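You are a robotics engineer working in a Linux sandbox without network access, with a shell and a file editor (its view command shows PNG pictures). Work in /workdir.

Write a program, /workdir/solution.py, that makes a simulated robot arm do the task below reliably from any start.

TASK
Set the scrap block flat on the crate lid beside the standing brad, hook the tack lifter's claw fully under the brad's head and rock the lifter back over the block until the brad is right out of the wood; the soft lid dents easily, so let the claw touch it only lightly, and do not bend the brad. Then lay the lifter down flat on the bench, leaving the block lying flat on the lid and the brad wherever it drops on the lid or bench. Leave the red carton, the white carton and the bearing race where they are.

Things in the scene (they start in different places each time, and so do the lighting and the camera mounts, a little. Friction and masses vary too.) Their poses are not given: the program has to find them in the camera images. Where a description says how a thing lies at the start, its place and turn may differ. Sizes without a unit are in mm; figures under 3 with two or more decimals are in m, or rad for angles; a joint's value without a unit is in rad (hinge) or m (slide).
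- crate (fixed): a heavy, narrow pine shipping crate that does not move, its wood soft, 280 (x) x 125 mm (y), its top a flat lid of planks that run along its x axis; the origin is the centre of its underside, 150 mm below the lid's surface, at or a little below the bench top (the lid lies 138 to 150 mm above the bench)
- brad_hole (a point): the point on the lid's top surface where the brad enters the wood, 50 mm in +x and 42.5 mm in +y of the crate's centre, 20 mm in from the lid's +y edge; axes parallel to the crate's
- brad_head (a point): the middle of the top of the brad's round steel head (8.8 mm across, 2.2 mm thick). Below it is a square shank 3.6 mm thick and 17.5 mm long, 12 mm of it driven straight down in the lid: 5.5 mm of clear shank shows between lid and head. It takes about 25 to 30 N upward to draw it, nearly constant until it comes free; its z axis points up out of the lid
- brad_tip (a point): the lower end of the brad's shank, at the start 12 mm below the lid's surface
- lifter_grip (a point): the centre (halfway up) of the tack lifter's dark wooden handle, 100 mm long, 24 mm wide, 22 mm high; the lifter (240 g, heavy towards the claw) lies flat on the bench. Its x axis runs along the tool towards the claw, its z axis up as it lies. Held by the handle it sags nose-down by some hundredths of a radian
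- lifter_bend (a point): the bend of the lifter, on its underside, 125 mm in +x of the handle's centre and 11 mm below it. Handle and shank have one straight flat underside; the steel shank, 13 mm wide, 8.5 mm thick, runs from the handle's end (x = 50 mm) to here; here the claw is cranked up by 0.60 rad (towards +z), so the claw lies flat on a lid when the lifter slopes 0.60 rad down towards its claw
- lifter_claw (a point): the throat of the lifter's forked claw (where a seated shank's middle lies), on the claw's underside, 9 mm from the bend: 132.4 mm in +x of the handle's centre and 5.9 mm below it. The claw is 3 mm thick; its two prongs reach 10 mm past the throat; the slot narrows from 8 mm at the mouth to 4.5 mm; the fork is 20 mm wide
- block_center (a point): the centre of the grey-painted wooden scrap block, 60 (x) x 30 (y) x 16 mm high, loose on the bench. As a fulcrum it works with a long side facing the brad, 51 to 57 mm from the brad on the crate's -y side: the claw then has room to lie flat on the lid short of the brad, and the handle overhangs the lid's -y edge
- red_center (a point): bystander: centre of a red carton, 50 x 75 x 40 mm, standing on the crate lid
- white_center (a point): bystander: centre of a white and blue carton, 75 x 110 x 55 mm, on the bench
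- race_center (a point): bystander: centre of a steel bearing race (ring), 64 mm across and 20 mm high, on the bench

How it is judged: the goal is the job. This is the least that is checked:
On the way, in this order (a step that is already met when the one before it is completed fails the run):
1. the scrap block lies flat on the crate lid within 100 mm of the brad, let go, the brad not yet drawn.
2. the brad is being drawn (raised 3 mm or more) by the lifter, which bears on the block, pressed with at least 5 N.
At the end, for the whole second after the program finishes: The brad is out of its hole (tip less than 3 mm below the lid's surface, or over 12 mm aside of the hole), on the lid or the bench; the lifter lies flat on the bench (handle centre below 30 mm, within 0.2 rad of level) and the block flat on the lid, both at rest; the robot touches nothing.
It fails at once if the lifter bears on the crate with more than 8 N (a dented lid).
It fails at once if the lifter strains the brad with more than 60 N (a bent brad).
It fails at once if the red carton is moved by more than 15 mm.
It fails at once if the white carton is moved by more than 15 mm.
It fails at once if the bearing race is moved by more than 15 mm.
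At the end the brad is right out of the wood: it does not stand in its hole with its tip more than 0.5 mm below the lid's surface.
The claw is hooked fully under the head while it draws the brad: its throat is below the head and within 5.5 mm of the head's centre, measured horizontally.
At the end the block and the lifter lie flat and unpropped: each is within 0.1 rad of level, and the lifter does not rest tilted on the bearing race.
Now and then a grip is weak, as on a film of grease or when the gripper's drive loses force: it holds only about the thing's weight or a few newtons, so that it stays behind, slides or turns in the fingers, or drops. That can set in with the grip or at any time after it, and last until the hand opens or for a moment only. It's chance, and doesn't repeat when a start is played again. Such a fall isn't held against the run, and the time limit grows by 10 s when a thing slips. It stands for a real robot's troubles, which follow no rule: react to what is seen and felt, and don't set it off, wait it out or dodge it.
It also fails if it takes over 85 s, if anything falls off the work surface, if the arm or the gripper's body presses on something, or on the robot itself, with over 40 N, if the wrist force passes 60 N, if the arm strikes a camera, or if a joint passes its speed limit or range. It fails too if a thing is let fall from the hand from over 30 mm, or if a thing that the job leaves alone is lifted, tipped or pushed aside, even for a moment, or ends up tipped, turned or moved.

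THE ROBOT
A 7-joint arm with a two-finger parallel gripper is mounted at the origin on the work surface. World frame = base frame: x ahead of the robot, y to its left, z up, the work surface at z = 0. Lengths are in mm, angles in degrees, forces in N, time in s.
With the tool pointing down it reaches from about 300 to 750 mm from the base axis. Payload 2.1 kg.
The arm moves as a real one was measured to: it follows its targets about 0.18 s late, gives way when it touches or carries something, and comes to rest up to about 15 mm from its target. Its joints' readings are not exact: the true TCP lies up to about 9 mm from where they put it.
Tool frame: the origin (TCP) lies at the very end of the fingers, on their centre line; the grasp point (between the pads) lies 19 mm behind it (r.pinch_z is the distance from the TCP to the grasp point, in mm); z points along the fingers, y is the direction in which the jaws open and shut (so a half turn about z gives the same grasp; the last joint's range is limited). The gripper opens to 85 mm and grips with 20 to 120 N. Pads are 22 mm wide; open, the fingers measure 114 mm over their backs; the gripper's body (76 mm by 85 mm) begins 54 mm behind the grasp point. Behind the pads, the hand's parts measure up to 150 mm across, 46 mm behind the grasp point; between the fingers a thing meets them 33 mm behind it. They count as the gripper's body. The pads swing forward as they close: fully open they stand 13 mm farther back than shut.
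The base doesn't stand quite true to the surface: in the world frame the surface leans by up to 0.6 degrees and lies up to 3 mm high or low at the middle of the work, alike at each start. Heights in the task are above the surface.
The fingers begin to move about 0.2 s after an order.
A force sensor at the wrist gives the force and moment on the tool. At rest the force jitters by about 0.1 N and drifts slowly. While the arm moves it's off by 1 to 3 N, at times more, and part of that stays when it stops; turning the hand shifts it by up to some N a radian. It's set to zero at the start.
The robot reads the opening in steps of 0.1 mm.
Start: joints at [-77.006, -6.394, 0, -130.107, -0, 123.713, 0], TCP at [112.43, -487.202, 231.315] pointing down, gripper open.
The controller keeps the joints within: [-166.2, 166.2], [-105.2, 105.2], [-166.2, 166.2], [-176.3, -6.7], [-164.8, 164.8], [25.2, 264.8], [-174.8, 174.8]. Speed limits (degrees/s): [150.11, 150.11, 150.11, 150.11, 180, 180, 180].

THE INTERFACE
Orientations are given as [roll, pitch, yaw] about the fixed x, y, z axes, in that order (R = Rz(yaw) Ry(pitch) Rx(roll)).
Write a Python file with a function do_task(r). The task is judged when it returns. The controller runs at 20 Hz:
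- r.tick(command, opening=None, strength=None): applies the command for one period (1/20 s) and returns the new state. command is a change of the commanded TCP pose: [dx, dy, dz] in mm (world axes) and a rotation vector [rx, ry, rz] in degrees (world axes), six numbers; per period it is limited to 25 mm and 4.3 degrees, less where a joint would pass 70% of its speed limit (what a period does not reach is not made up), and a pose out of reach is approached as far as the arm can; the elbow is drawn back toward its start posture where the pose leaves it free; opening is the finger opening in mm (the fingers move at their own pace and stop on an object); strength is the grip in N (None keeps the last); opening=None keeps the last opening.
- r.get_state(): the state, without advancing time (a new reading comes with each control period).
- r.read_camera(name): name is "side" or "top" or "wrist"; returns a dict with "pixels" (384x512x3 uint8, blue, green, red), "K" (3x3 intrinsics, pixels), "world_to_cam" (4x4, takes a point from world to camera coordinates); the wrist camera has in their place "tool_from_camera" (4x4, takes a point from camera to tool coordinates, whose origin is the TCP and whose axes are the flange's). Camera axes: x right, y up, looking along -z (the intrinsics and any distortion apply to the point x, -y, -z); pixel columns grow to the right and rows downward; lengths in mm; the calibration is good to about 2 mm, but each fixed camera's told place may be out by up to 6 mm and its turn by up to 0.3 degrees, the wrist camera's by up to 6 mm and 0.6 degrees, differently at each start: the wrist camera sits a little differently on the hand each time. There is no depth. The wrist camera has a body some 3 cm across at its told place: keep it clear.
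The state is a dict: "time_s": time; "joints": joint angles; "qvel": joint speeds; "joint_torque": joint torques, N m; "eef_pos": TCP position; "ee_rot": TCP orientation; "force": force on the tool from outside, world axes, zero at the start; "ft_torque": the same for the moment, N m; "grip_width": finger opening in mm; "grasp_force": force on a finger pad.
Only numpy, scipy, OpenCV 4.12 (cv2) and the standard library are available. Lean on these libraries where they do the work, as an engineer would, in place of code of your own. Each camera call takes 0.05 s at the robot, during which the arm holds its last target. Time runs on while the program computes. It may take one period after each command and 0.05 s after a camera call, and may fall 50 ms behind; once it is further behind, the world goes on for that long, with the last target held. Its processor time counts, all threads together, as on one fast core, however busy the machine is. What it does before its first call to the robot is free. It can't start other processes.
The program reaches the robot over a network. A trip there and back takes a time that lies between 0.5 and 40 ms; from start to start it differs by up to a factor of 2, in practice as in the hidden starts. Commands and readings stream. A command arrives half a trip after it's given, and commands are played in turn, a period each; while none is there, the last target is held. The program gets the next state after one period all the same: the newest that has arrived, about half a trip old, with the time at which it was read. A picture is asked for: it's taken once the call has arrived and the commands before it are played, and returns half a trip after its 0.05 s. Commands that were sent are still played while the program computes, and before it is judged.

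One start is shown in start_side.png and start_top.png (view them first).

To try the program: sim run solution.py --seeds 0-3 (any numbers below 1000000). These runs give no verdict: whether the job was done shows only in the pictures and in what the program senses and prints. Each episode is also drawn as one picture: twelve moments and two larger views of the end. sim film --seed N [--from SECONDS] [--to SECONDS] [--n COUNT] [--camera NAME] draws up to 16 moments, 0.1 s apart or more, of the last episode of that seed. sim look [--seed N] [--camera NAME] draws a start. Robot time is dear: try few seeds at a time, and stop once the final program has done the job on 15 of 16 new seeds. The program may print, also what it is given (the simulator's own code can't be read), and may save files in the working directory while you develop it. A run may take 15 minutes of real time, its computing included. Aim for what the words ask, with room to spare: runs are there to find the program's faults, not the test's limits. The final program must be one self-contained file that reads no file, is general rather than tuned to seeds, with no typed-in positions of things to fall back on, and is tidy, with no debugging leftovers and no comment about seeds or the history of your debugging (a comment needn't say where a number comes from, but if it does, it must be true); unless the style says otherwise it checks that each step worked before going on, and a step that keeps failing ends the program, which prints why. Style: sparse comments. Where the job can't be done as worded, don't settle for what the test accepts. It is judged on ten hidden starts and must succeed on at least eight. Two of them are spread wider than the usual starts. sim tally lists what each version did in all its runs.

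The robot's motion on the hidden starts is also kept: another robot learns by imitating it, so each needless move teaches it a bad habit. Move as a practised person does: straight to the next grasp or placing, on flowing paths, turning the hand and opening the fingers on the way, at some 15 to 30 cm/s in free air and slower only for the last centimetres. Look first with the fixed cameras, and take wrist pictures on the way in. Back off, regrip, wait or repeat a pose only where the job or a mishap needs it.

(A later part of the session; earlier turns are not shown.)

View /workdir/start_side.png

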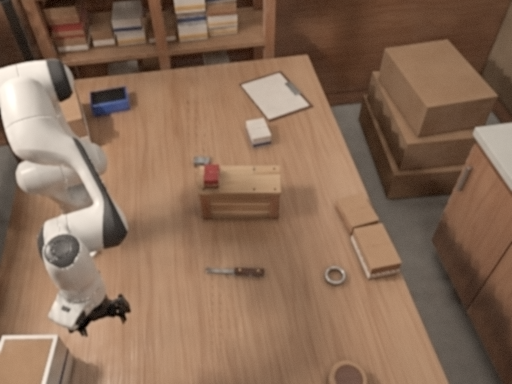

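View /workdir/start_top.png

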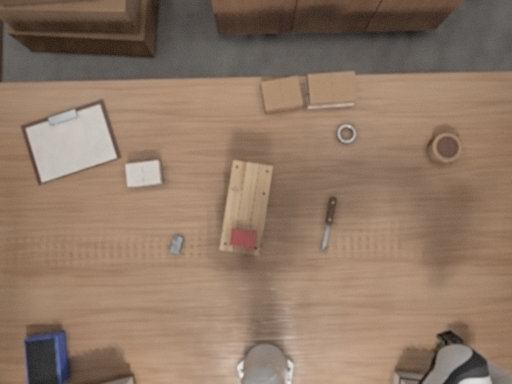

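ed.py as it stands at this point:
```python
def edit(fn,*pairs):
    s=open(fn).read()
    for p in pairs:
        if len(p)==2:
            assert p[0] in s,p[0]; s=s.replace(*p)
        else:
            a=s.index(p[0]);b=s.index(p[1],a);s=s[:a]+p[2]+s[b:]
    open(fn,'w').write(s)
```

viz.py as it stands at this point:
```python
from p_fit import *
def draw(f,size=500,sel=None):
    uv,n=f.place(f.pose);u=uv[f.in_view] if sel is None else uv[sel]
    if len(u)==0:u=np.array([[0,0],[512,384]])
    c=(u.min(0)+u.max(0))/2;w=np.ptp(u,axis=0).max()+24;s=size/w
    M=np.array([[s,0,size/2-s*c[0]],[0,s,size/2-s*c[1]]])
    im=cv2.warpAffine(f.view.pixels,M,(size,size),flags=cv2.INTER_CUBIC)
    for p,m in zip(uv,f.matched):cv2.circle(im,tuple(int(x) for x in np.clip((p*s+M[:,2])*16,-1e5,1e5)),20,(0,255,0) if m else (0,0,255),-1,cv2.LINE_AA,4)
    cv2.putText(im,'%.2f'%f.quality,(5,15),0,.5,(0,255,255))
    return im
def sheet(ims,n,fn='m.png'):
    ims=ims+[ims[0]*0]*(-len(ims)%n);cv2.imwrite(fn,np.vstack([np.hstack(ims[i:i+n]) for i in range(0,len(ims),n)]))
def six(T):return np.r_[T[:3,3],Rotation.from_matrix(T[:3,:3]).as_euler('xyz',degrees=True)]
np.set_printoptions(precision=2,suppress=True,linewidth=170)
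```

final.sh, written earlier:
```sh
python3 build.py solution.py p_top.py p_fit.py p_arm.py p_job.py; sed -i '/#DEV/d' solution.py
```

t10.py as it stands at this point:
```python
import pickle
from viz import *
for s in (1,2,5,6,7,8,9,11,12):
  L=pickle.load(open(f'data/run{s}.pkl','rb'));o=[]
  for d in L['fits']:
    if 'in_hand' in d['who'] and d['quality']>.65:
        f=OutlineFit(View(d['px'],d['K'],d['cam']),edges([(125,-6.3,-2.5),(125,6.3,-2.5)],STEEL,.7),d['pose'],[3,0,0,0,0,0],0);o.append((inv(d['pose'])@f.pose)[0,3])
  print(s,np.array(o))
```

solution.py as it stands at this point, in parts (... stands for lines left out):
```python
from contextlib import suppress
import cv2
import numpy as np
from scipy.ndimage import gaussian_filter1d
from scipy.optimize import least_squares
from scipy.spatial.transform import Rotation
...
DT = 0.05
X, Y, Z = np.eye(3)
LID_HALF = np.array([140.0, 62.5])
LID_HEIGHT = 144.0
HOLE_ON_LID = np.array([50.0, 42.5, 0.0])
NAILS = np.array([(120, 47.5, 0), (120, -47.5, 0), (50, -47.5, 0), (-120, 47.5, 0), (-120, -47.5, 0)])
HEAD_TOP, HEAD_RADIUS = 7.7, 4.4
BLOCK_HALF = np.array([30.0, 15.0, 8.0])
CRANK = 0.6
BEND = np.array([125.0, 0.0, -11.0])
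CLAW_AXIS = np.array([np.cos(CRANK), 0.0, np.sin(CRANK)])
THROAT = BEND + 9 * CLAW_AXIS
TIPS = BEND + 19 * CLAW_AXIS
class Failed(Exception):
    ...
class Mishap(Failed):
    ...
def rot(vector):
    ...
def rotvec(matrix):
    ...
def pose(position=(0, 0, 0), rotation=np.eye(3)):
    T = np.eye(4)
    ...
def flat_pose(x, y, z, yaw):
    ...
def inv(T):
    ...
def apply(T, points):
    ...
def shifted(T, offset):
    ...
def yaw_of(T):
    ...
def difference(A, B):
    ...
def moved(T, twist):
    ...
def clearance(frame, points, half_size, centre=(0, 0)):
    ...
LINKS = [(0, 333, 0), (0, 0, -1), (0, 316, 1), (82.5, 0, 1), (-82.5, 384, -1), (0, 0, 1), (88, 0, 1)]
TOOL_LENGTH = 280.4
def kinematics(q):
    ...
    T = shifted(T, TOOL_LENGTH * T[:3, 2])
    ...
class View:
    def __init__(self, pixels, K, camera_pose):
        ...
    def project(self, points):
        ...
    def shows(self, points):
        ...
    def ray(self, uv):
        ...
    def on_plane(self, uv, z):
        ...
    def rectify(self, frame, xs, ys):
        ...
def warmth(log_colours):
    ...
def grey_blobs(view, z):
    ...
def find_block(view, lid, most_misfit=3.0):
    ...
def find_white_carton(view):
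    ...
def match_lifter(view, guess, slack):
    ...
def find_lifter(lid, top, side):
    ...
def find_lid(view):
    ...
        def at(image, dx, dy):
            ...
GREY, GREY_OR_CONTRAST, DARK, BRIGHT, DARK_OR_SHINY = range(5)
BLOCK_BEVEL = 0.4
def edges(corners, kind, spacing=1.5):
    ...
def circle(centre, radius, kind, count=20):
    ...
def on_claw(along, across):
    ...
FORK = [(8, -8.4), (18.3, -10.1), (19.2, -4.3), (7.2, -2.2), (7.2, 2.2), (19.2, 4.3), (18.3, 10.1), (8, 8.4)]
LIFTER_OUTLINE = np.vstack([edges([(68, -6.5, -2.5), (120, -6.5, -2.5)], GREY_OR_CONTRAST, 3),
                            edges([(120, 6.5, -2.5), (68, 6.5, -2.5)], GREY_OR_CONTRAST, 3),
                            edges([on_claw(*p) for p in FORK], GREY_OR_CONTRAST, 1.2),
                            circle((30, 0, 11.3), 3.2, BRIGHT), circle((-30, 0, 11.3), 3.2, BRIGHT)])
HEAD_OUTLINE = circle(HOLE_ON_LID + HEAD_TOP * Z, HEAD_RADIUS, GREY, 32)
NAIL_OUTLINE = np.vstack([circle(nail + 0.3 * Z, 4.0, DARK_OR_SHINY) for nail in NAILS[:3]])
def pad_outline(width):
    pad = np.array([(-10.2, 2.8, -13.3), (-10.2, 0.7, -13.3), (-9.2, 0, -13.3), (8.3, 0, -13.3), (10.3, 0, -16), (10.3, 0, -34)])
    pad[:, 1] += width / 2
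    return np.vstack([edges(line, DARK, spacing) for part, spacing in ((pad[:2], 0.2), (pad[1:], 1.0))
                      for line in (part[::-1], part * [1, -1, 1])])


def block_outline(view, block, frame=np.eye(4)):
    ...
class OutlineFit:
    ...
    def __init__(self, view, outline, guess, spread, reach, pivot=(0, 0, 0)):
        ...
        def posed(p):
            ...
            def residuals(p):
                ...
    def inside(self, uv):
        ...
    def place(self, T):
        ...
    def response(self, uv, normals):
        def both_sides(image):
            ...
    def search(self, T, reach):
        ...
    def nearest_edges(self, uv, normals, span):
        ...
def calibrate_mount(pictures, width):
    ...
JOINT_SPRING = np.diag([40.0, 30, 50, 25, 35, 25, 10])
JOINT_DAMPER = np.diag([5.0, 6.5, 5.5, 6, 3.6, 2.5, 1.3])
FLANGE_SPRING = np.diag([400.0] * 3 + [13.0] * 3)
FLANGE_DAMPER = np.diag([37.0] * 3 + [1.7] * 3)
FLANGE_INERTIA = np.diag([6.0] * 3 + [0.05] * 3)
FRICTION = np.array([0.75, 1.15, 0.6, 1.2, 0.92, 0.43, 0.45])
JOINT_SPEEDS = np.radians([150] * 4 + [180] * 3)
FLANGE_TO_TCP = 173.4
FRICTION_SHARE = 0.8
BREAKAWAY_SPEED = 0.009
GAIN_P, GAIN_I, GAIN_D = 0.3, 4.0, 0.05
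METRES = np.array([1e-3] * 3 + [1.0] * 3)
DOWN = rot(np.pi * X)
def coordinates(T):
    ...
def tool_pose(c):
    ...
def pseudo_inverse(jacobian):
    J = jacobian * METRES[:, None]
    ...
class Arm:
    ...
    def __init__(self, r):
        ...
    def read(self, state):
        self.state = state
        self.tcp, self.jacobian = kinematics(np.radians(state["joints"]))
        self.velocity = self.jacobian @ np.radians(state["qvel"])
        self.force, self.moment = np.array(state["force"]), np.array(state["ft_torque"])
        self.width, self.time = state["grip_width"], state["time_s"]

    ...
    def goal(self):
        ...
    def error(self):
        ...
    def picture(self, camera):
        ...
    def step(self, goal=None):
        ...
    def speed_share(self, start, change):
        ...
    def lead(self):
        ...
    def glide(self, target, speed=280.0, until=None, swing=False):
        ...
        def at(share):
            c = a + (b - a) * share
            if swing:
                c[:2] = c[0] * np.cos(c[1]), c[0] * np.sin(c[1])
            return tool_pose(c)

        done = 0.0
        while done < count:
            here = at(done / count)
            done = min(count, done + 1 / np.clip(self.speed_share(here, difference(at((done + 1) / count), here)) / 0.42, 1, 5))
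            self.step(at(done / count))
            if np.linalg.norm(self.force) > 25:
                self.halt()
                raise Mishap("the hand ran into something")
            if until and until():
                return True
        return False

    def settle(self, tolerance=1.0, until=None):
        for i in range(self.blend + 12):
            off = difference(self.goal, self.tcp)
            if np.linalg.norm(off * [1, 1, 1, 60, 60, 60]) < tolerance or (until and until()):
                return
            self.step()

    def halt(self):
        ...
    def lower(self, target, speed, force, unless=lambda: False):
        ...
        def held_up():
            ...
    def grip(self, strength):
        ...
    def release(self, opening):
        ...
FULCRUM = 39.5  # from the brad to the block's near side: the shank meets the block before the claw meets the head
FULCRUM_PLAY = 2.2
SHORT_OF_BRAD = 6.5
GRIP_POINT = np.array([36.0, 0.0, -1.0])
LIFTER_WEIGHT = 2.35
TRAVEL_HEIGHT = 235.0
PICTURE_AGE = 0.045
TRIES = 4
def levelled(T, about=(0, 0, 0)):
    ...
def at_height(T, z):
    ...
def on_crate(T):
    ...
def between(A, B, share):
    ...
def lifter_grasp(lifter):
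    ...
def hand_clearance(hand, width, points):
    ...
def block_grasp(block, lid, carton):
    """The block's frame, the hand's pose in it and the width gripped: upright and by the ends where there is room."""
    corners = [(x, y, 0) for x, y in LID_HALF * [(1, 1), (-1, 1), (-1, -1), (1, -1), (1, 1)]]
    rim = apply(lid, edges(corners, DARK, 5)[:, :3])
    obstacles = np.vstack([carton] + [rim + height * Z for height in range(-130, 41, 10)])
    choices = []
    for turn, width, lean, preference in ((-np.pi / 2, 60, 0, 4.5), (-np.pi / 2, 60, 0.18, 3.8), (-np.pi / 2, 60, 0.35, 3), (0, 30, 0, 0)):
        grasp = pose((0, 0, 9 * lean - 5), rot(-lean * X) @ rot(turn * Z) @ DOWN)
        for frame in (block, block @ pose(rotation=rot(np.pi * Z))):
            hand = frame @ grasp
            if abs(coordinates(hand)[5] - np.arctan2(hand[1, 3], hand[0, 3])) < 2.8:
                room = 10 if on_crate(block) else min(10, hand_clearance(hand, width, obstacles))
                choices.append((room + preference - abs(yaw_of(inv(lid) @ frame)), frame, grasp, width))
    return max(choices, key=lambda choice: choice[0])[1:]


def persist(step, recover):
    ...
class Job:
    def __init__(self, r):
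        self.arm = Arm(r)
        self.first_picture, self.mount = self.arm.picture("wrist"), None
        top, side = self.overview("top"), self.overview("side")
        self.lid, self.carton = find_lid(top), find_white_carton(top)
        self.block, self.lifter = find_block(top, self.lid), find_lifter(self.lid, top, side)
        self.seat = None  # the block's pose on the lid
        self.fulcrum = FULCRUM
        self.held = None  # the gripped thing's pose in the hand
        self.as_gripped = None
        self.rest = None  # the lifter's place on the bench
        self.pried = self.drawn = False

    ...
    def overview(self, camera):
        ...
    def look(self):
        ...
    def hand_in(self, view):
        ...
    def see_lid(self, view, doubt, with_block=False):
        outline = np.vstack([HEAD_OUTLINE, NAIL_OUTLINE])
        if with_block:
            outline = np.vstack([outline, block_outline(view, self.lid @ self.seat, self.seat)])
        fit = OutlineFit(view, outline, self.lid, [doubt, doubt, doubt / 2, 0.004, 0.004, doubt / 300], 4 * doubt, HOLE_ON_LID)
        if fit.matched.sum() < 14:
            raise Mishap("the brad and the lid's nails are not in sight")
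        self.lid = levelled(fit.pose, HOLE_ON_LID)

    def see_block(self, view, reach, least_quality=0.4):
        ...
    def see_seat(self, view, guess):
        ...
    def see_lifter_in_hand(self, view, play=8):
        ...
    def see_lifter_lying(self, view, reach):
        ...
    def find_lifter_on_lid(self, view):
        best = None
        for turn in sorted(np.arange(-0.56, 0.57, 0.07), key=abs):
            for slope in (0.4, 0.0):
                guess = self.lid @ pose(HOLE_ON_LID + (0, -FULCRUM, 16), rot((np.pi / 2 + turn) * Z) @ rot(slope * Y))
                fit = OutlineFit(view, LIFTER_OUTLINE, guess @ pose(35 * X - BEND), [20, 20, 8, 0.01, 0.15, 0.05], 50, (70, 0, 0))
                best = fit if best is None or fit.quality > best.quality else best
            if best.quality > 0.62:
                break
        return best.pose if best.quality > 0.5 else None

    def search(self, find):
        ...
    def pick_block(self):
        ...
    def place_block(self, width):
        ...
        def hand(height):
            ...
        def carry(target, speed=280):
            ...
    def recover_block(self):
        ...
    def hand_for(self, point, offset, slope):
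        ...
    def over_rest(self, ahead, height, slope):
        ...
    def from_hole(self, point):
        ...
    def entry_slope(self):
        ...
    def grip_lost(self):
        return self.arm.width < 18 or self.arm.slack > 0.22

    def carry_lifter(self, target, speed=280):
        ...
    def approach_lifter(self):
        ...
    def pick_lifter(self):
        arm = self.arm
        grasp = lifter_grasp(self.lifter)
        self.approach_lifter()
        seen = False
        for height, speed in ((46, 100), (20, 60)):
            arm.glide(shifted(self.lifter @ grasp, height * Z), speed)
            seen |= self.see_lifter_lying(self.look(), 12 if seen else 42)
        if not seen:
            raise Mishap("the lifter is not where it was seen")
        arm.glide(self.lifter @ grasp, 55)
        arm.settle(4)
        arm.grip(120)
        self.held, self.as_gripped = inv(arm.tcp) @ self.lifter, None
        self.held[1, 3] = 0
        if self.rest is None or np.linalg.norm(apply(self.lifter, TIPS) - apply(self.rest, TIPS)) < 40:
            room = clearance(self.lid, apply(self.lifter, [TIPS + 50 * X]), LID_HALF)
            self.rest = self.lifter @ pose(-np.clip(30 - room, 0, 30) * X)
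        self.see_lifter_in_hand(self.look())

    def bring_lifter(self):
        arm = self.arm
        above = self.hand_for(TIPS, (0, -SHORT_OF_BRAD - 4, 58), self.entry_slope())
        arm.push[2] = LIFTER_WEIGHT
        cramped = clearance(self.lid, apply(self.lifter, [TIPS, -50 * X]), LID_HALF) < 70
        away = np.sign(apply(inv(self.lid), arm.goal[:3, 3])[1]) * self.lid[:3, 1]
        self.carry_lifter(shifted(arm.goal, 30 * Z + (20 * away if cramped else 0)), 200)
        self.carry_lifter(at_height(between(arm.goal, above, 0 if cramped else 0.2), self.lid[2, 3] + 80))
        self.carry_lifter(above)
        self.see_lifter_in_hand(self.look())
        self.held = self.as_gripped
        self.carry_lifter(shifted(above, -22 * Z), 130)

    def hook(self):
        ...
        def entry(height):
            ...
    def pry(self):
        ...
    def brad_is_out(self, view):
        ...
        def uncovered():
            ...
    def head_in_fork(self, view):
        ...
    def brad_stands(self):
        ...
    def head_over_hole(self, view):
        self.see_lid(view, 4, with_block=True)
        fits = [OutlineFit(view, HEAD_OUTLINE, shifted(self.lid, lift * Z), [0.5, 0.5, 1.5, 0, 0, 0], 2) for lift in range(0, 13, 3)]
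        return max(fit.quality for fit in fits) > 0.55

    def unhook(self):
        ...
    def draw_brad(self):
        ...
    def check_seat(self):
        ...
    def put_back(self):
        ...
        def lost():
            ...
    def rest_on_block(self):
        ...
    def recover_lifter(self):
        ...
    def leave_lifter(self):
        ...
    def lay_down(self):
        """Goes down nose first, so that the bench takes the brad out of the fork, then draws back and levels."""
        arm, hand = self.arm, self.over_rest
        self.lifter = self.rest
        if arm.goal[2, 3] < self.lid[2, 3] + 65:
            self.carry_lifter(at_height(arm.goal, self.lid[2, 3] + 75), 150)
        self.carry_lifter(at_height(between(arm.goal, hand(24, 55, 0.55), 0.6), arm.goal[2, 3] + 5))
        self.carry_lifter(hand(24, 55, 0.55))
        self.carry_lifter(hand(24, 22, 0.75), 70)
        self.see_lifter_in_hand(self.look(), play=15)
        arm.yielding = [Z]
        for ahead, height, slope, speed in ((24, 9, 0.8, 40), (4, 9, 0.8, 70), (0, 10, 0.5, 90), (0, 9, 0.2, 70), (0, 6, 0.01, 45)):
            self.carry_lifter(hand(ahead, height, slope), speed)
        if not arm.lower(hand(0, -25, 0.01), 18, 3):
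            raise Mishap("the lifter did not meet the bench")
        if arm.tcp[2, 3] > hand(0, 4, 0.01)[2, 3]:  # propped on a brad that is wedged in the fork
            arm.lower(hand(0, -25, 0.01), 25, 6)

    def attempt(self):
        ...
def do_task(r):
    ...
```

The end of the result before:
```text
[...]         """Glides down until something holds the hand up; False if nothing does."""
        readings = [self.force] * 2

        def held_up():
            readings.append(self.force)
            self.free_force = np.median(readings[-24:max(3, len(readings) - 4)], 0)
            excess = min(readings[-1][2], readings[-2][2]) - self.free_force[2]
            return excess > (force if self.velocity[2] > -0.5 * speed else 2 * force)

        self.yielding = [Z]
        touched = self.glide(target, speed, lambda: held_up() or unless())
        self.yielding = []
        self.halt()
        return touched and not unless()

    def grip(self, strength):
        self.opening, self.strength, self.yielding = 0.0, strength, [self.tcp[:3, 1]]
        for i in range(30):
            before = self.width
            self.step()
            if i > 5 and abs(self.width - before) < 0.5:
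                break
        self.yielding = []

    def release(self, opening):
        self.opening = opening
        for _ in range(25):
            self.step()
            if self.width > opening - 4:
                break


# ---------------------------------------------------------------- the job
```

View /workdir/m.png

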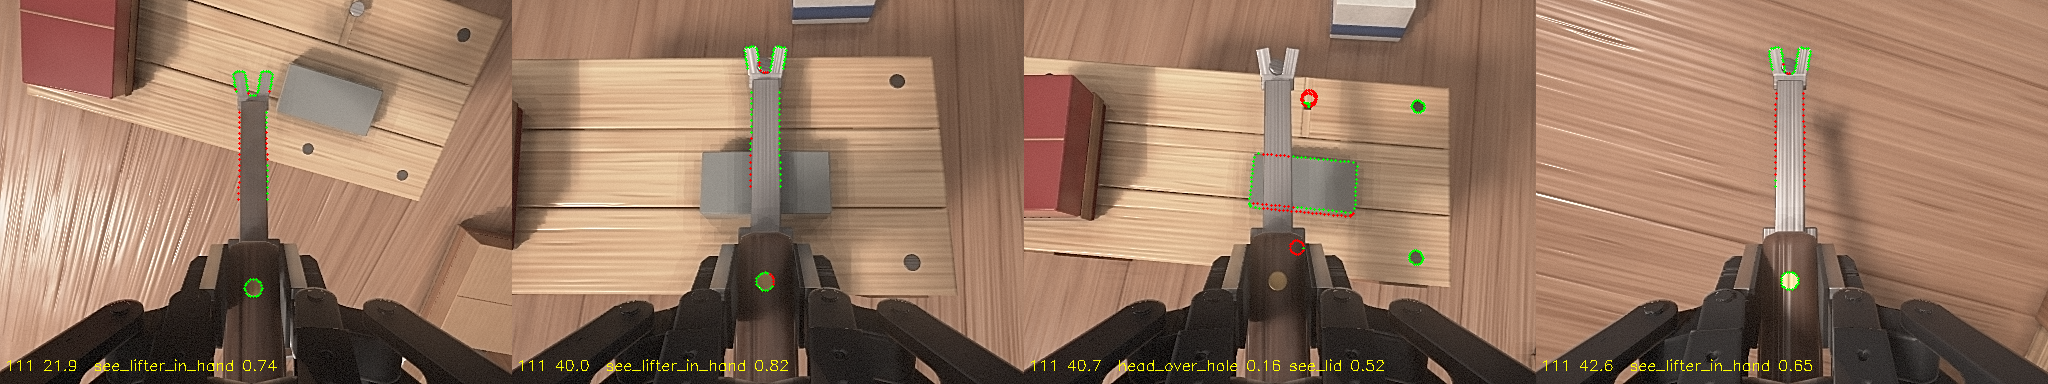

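```bash
cd /workdir; python3 - <<'E'
import pickle,numpy as np
for s in (1,3,4,5,7,8,12,100,102,107,112,132):
    L=pickle.load(open(f'data/run{s}.pkl','rb'));d=[d for d in L['fits'] if 'in_hand' in d['who']][0];st=L['pics'][d['n']][3]
    w=np.array([x[0]['grip_width'] for x in L['t'] if x[5]==0 and x[0]['time_s']>st['time_s']])-st['grip_width'];print(s,w.min().round(2),w.max().round(2),end=' | ')
from ed import edit
edit('p_fit.py',("(-9.2, 0, -13.3), (8.3","(-9.2, 0, -13.3),\n                    (8.3"))
edit('p_arm.py',("            done = min(count","            self.step(at","            strain = self.speed_share(here, difference(at((done + 1) / count), here)) / 0.42\n            done = min(count, done + 1 / np.clip(strain, 1, 5))\n"),
('self.force, self.moment = np.array(state["force"]), np.array(state["ft_torque"])','self.force = np.array(state["force"])'),("tolerance=1.0, until=None):\n        for i in","tolerance, until=None):\n        for _ in"))
edit('p_job.py',("    for turn, width, lean, preference in","        grasp = pose((0, 0, 9","    for width, lean, preference in ((60, 0, 4.5), (60, 0.18, 3.8), (60, 0.35, 3), (30, 0, 0)):\n        turn = -np.pi / 2 if width == 60 else 0\n"),
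("        fit = OutlineFit(view, outline, self.lid, [doubt, doubt, doubt / 2, 0.004, 0.004, doubt / 300],","        spread = [doubt, doubt, doubt / 2, 0.004, 0.004, doubt / 300]\n        fit = OutlineFit(view, outline, self.lid, spread,"),
("            turns = (","            if askew","""            guesses = (hand @ self.held @ pose(GRIP_POINT, rot(turn * Y)) @ pose(-GRIP_POINT)
                       for turn in (-0.15, 0, 0.15, 0.3, 0.45))
            askew = max((OutlineFit(view, LIFTER_OUTLINE, guess, [6, 2, 3, 0.005, 0.1, 0.03], 20, GRIP_POINT)
                         for guess in guesses), key=lambda each: each.quality)
"""),
("                fit = OutlineFit(view, LIFTER_OUTLINE, guess @ pose(35 * X - BEND),","                guess = guess @ pose(35 * X - BEND)\n                fit = OutlineFit(view, LIFTER_OUTLINE, guess,"),
("0, 0, 0], 2) for lift","0, 0, 0], 2)\n                for lift"),
("        for ahead, height, slope, speed in ((24, 9, 0.8, 40), (4, 9, 0.8, 70), (0, 10, 0.5, 90), (0, 9, 0.2, 70), (0, 6, 0.01, 45)):","        sweep = ((24, 9, 0.8, 40), (4, 9, 0.8, 70), (0, 10, 0.5, 90), (0, 9, 0.2, 70), (0, 6, 0.01, 45))\n        for ahead, height, slope, speed in sweep:"),
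("return self.arm.width < 18 or self.arm.slack","return abs(self.arm.width - self.handle_width) > 0.6 or self.arm.slack"),
("        self.as_gripped = None\n        self.rest","        self.as_gripped = self.handle_width = None\n        self.rest"),
("* X)\n        self.see_lifter_in_hand(self.look())\n","* X)\n        self.see_lifter_in_hand(self.look())\n        self.handle_width = arm.width\n"))
E
bash final.sh; grep -n "print\|DEV\|open(" solution.py
```

```text
1 0.0 0.0 | 3 0.0 0.0 | 4 0.0 0.0 | 5 0.0 0.0 | 7 0.0 0.0 | 8 0.0 0.0 | 12 0.0 0.0 | 100 0.0 0.0 | 102 0.0 0.0 | 107 0.0 0.0 | 112 0.0 0.0 | 132 0.0 0.0 | 643:            print(f"Mishap: {mishap}")
1021:            print("The claw did not take the brad")
1140:        print("The brad is out and the lifter lies on the bench")
1142:        print(f"Stopped: {reason}")
```

```bash
cd /workdir; sim run solution.py --seeds 200-207 | tee f1.txt | grep -v "drawn\|printed"; cat > fin.py <<'E'
import re,sys,cv2,numpy as np
from viz import sheet
ims=[]
for s,f in re.findall(r'seed (\d+) drawn, picture: (\S+)',open(sys.argv[1]).read()):
    im=cv2.imread(f)[675:];im=np.hstack([im[:,200:400],im[:,700:1130]]).copy();cv2.putText(im,s,(4,20),0,.7,(0,255,255),2);ims.append(im)
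sheet(ims,3)
E
python3 fin.py f1.txt
```

View /workdir/m.png

```text
seed 200: ran (32.2 s, 0.38 s of it while the program computed)
  peaks (forces smoothed over 0.04 s; joint_speed as a share of its limit): {'wrist_N': 7.47, 'joint_speed': 0.43}
    The brad is out and the lifter lies on the bench
seed 201: ran (31.25 s, 0.28 s of it while the program computed)
  peaks (forces smoothed over 0.04 s; joint_speed as a share of its limit): {'wrist_N': 7.08, 'joint_speed': 0.44}
    The brad is out and the lifter lies on the bench
seed 202: ran (31.92 s, 0.44 s of it while the program computed)
  peaks (forces smoothed over 0.04 s; joint_speed as a share of its limit): {'wrist_N': 8.31, 'joint_speed': 0.42}
    The brad is out and the lifter lies on the bench
seed 203: ran (33.06 s, 0.5 s of it while the program computed)
  peaks (forces smoothed over 0.04 s; joint_speed as a share of its limit): {'wrist_N': 6.71, 'joint_speed': 0.43}
    The brad is out and the lifter lies on the bench
seed 204: ran (31.49 s, 0.43 s of it while the program computed)
  peaks (forces smoothed over 0.04 s; joint_speed as a share of its limit): {'wrist_N': 6.85, 'joint_speed': 0.43}
    The brad is out and the lifter lies on the bench
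seed 205: ran (40.67 s, 0.6 s of it while the program computed)
  peaks (forces smoothed over 0.04 s; joint_speed as a share of its limit): {'wrist_N': 7.6, 'joint_speed': 0.43}
    Mishap: the lifter gave way in the fingers
    The brad is out and the lifter lies on the bench
seed 206: ran (32.54 s, 0.38 s of it while the program computed)
  peaks (forces smoothed over 0.04 s; joint_speed as a share of its limit): {'wrist_N': 7.66, 'joint_speed': 0.43}
    The brad is out and the lifter lies on the bench
seed 207: ran (31.58 s, 0.45 s of it while the program computed)
  peaks (forces smoothed over 0.04 s; joint_speed as a share of its limit): {'wrist_N': 6.86, 'joint_speed': 0.42}
    The brad is out and the lifter lies on the bench
8 run
```

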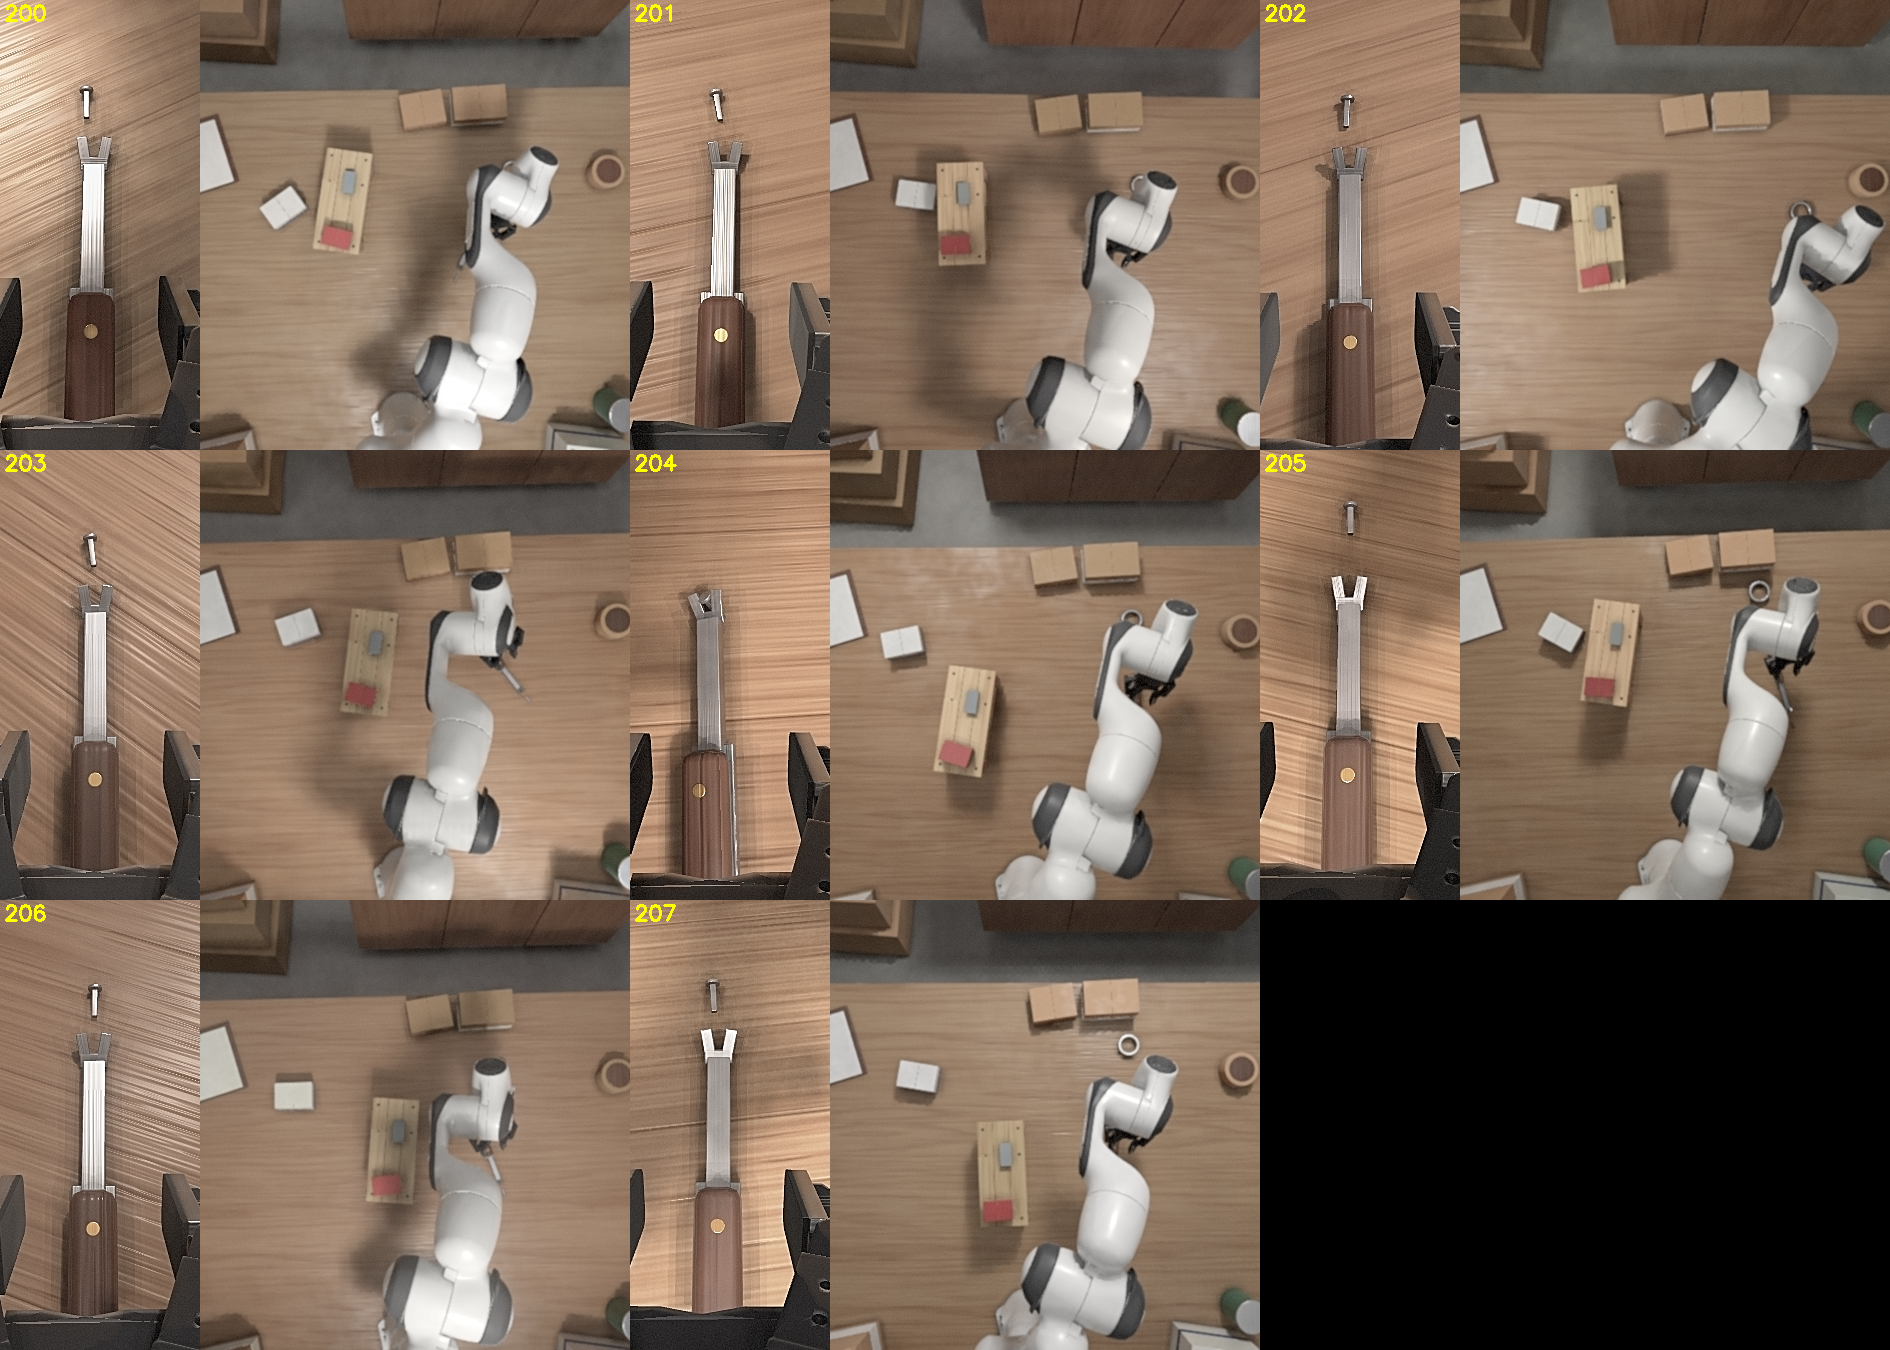

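```bash
cd /workdir; cat > strip.sh <<'E'
f=$(sim film --seed $1 --from $2 --to $3 --n 16 --camera wrist | sed 's/picture: //')
python3 - <<P
import cv2,numpy as np
im=cv2.imread('$f');o=[]
for i in range(16):
    t=im[i//4*225:i//4*225+225,i%4*300:i%4*300+300];z=cv2.resize(t[:80,122:178],None,fx=4,fy=4,interpolation=cv2.INTER_CUBIC);z[-16:,:70]=t[:16,:70];o.append(z)
cv2.imwrite('$4',np.vstack([np.hstack(o[:8]),np.hstack(o[8:])]))
P
E
bash strip.sh 204 25.6 29.4 a.png; bash strip.sh 102 25.4 29.2 b.png; bash strip.sh 205 22.4 26.9 c.png; python3 -c "
import cv2,numpy as np
cv2.imwrite('m.png',np.vstack([cv2.imread(f+'.png') for f in 'abc']))"
```

View /workdir/m.png

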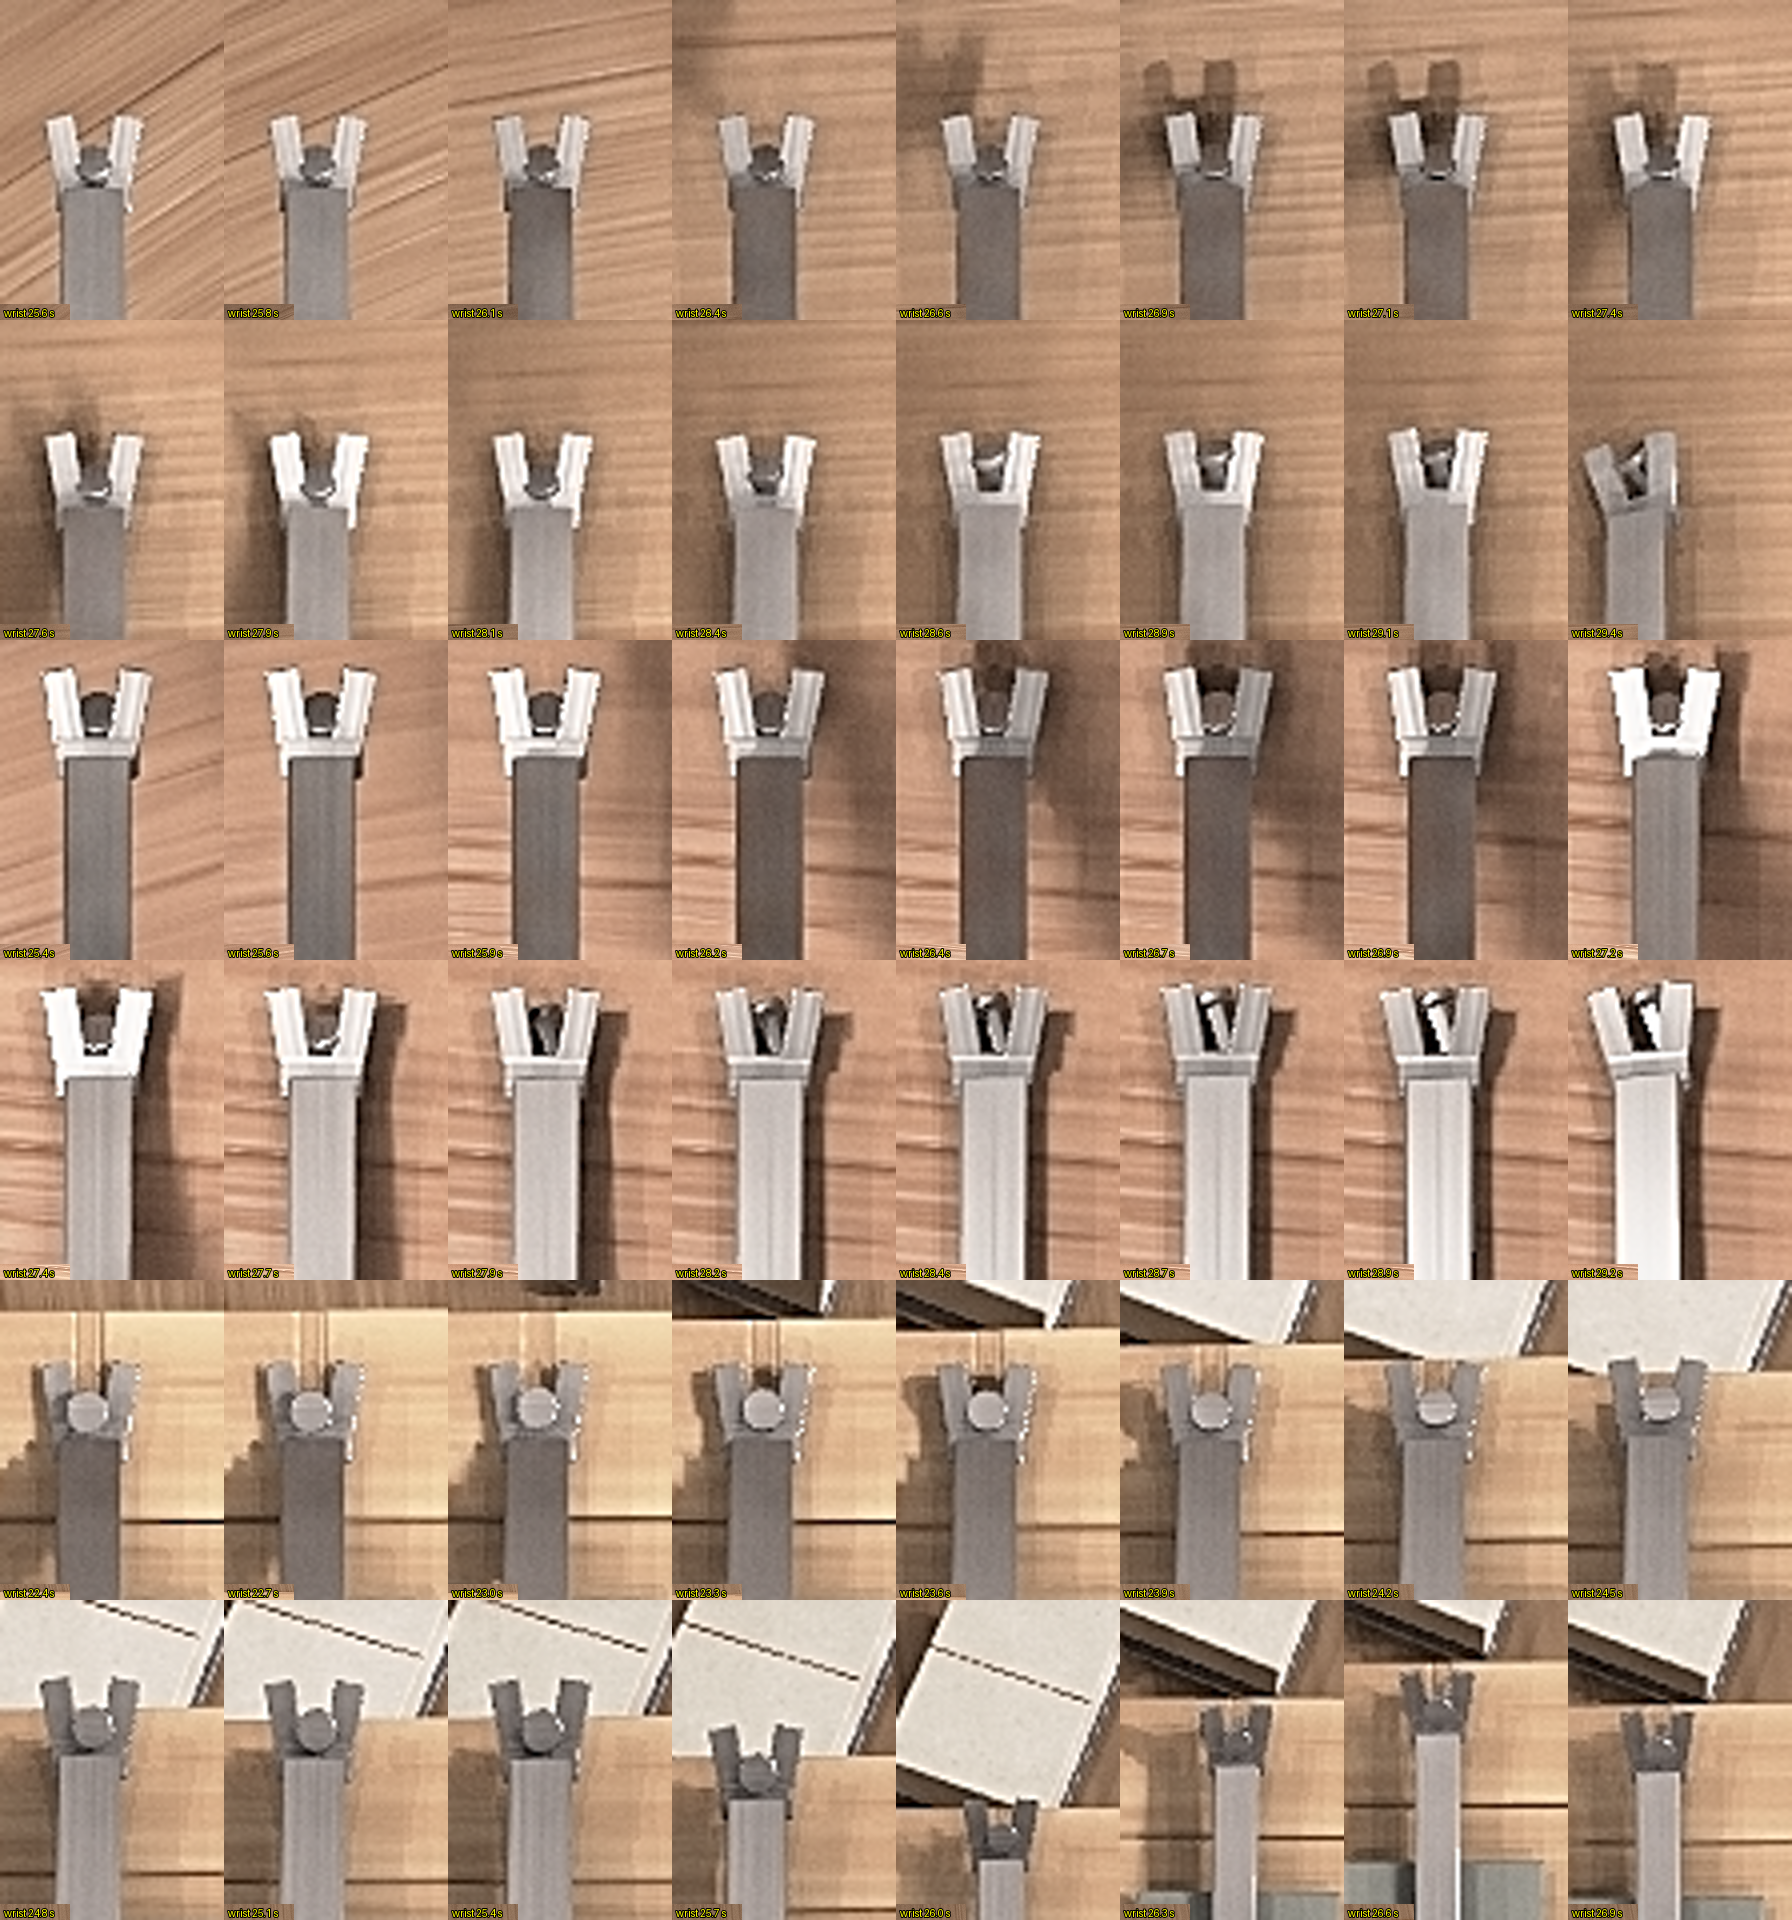

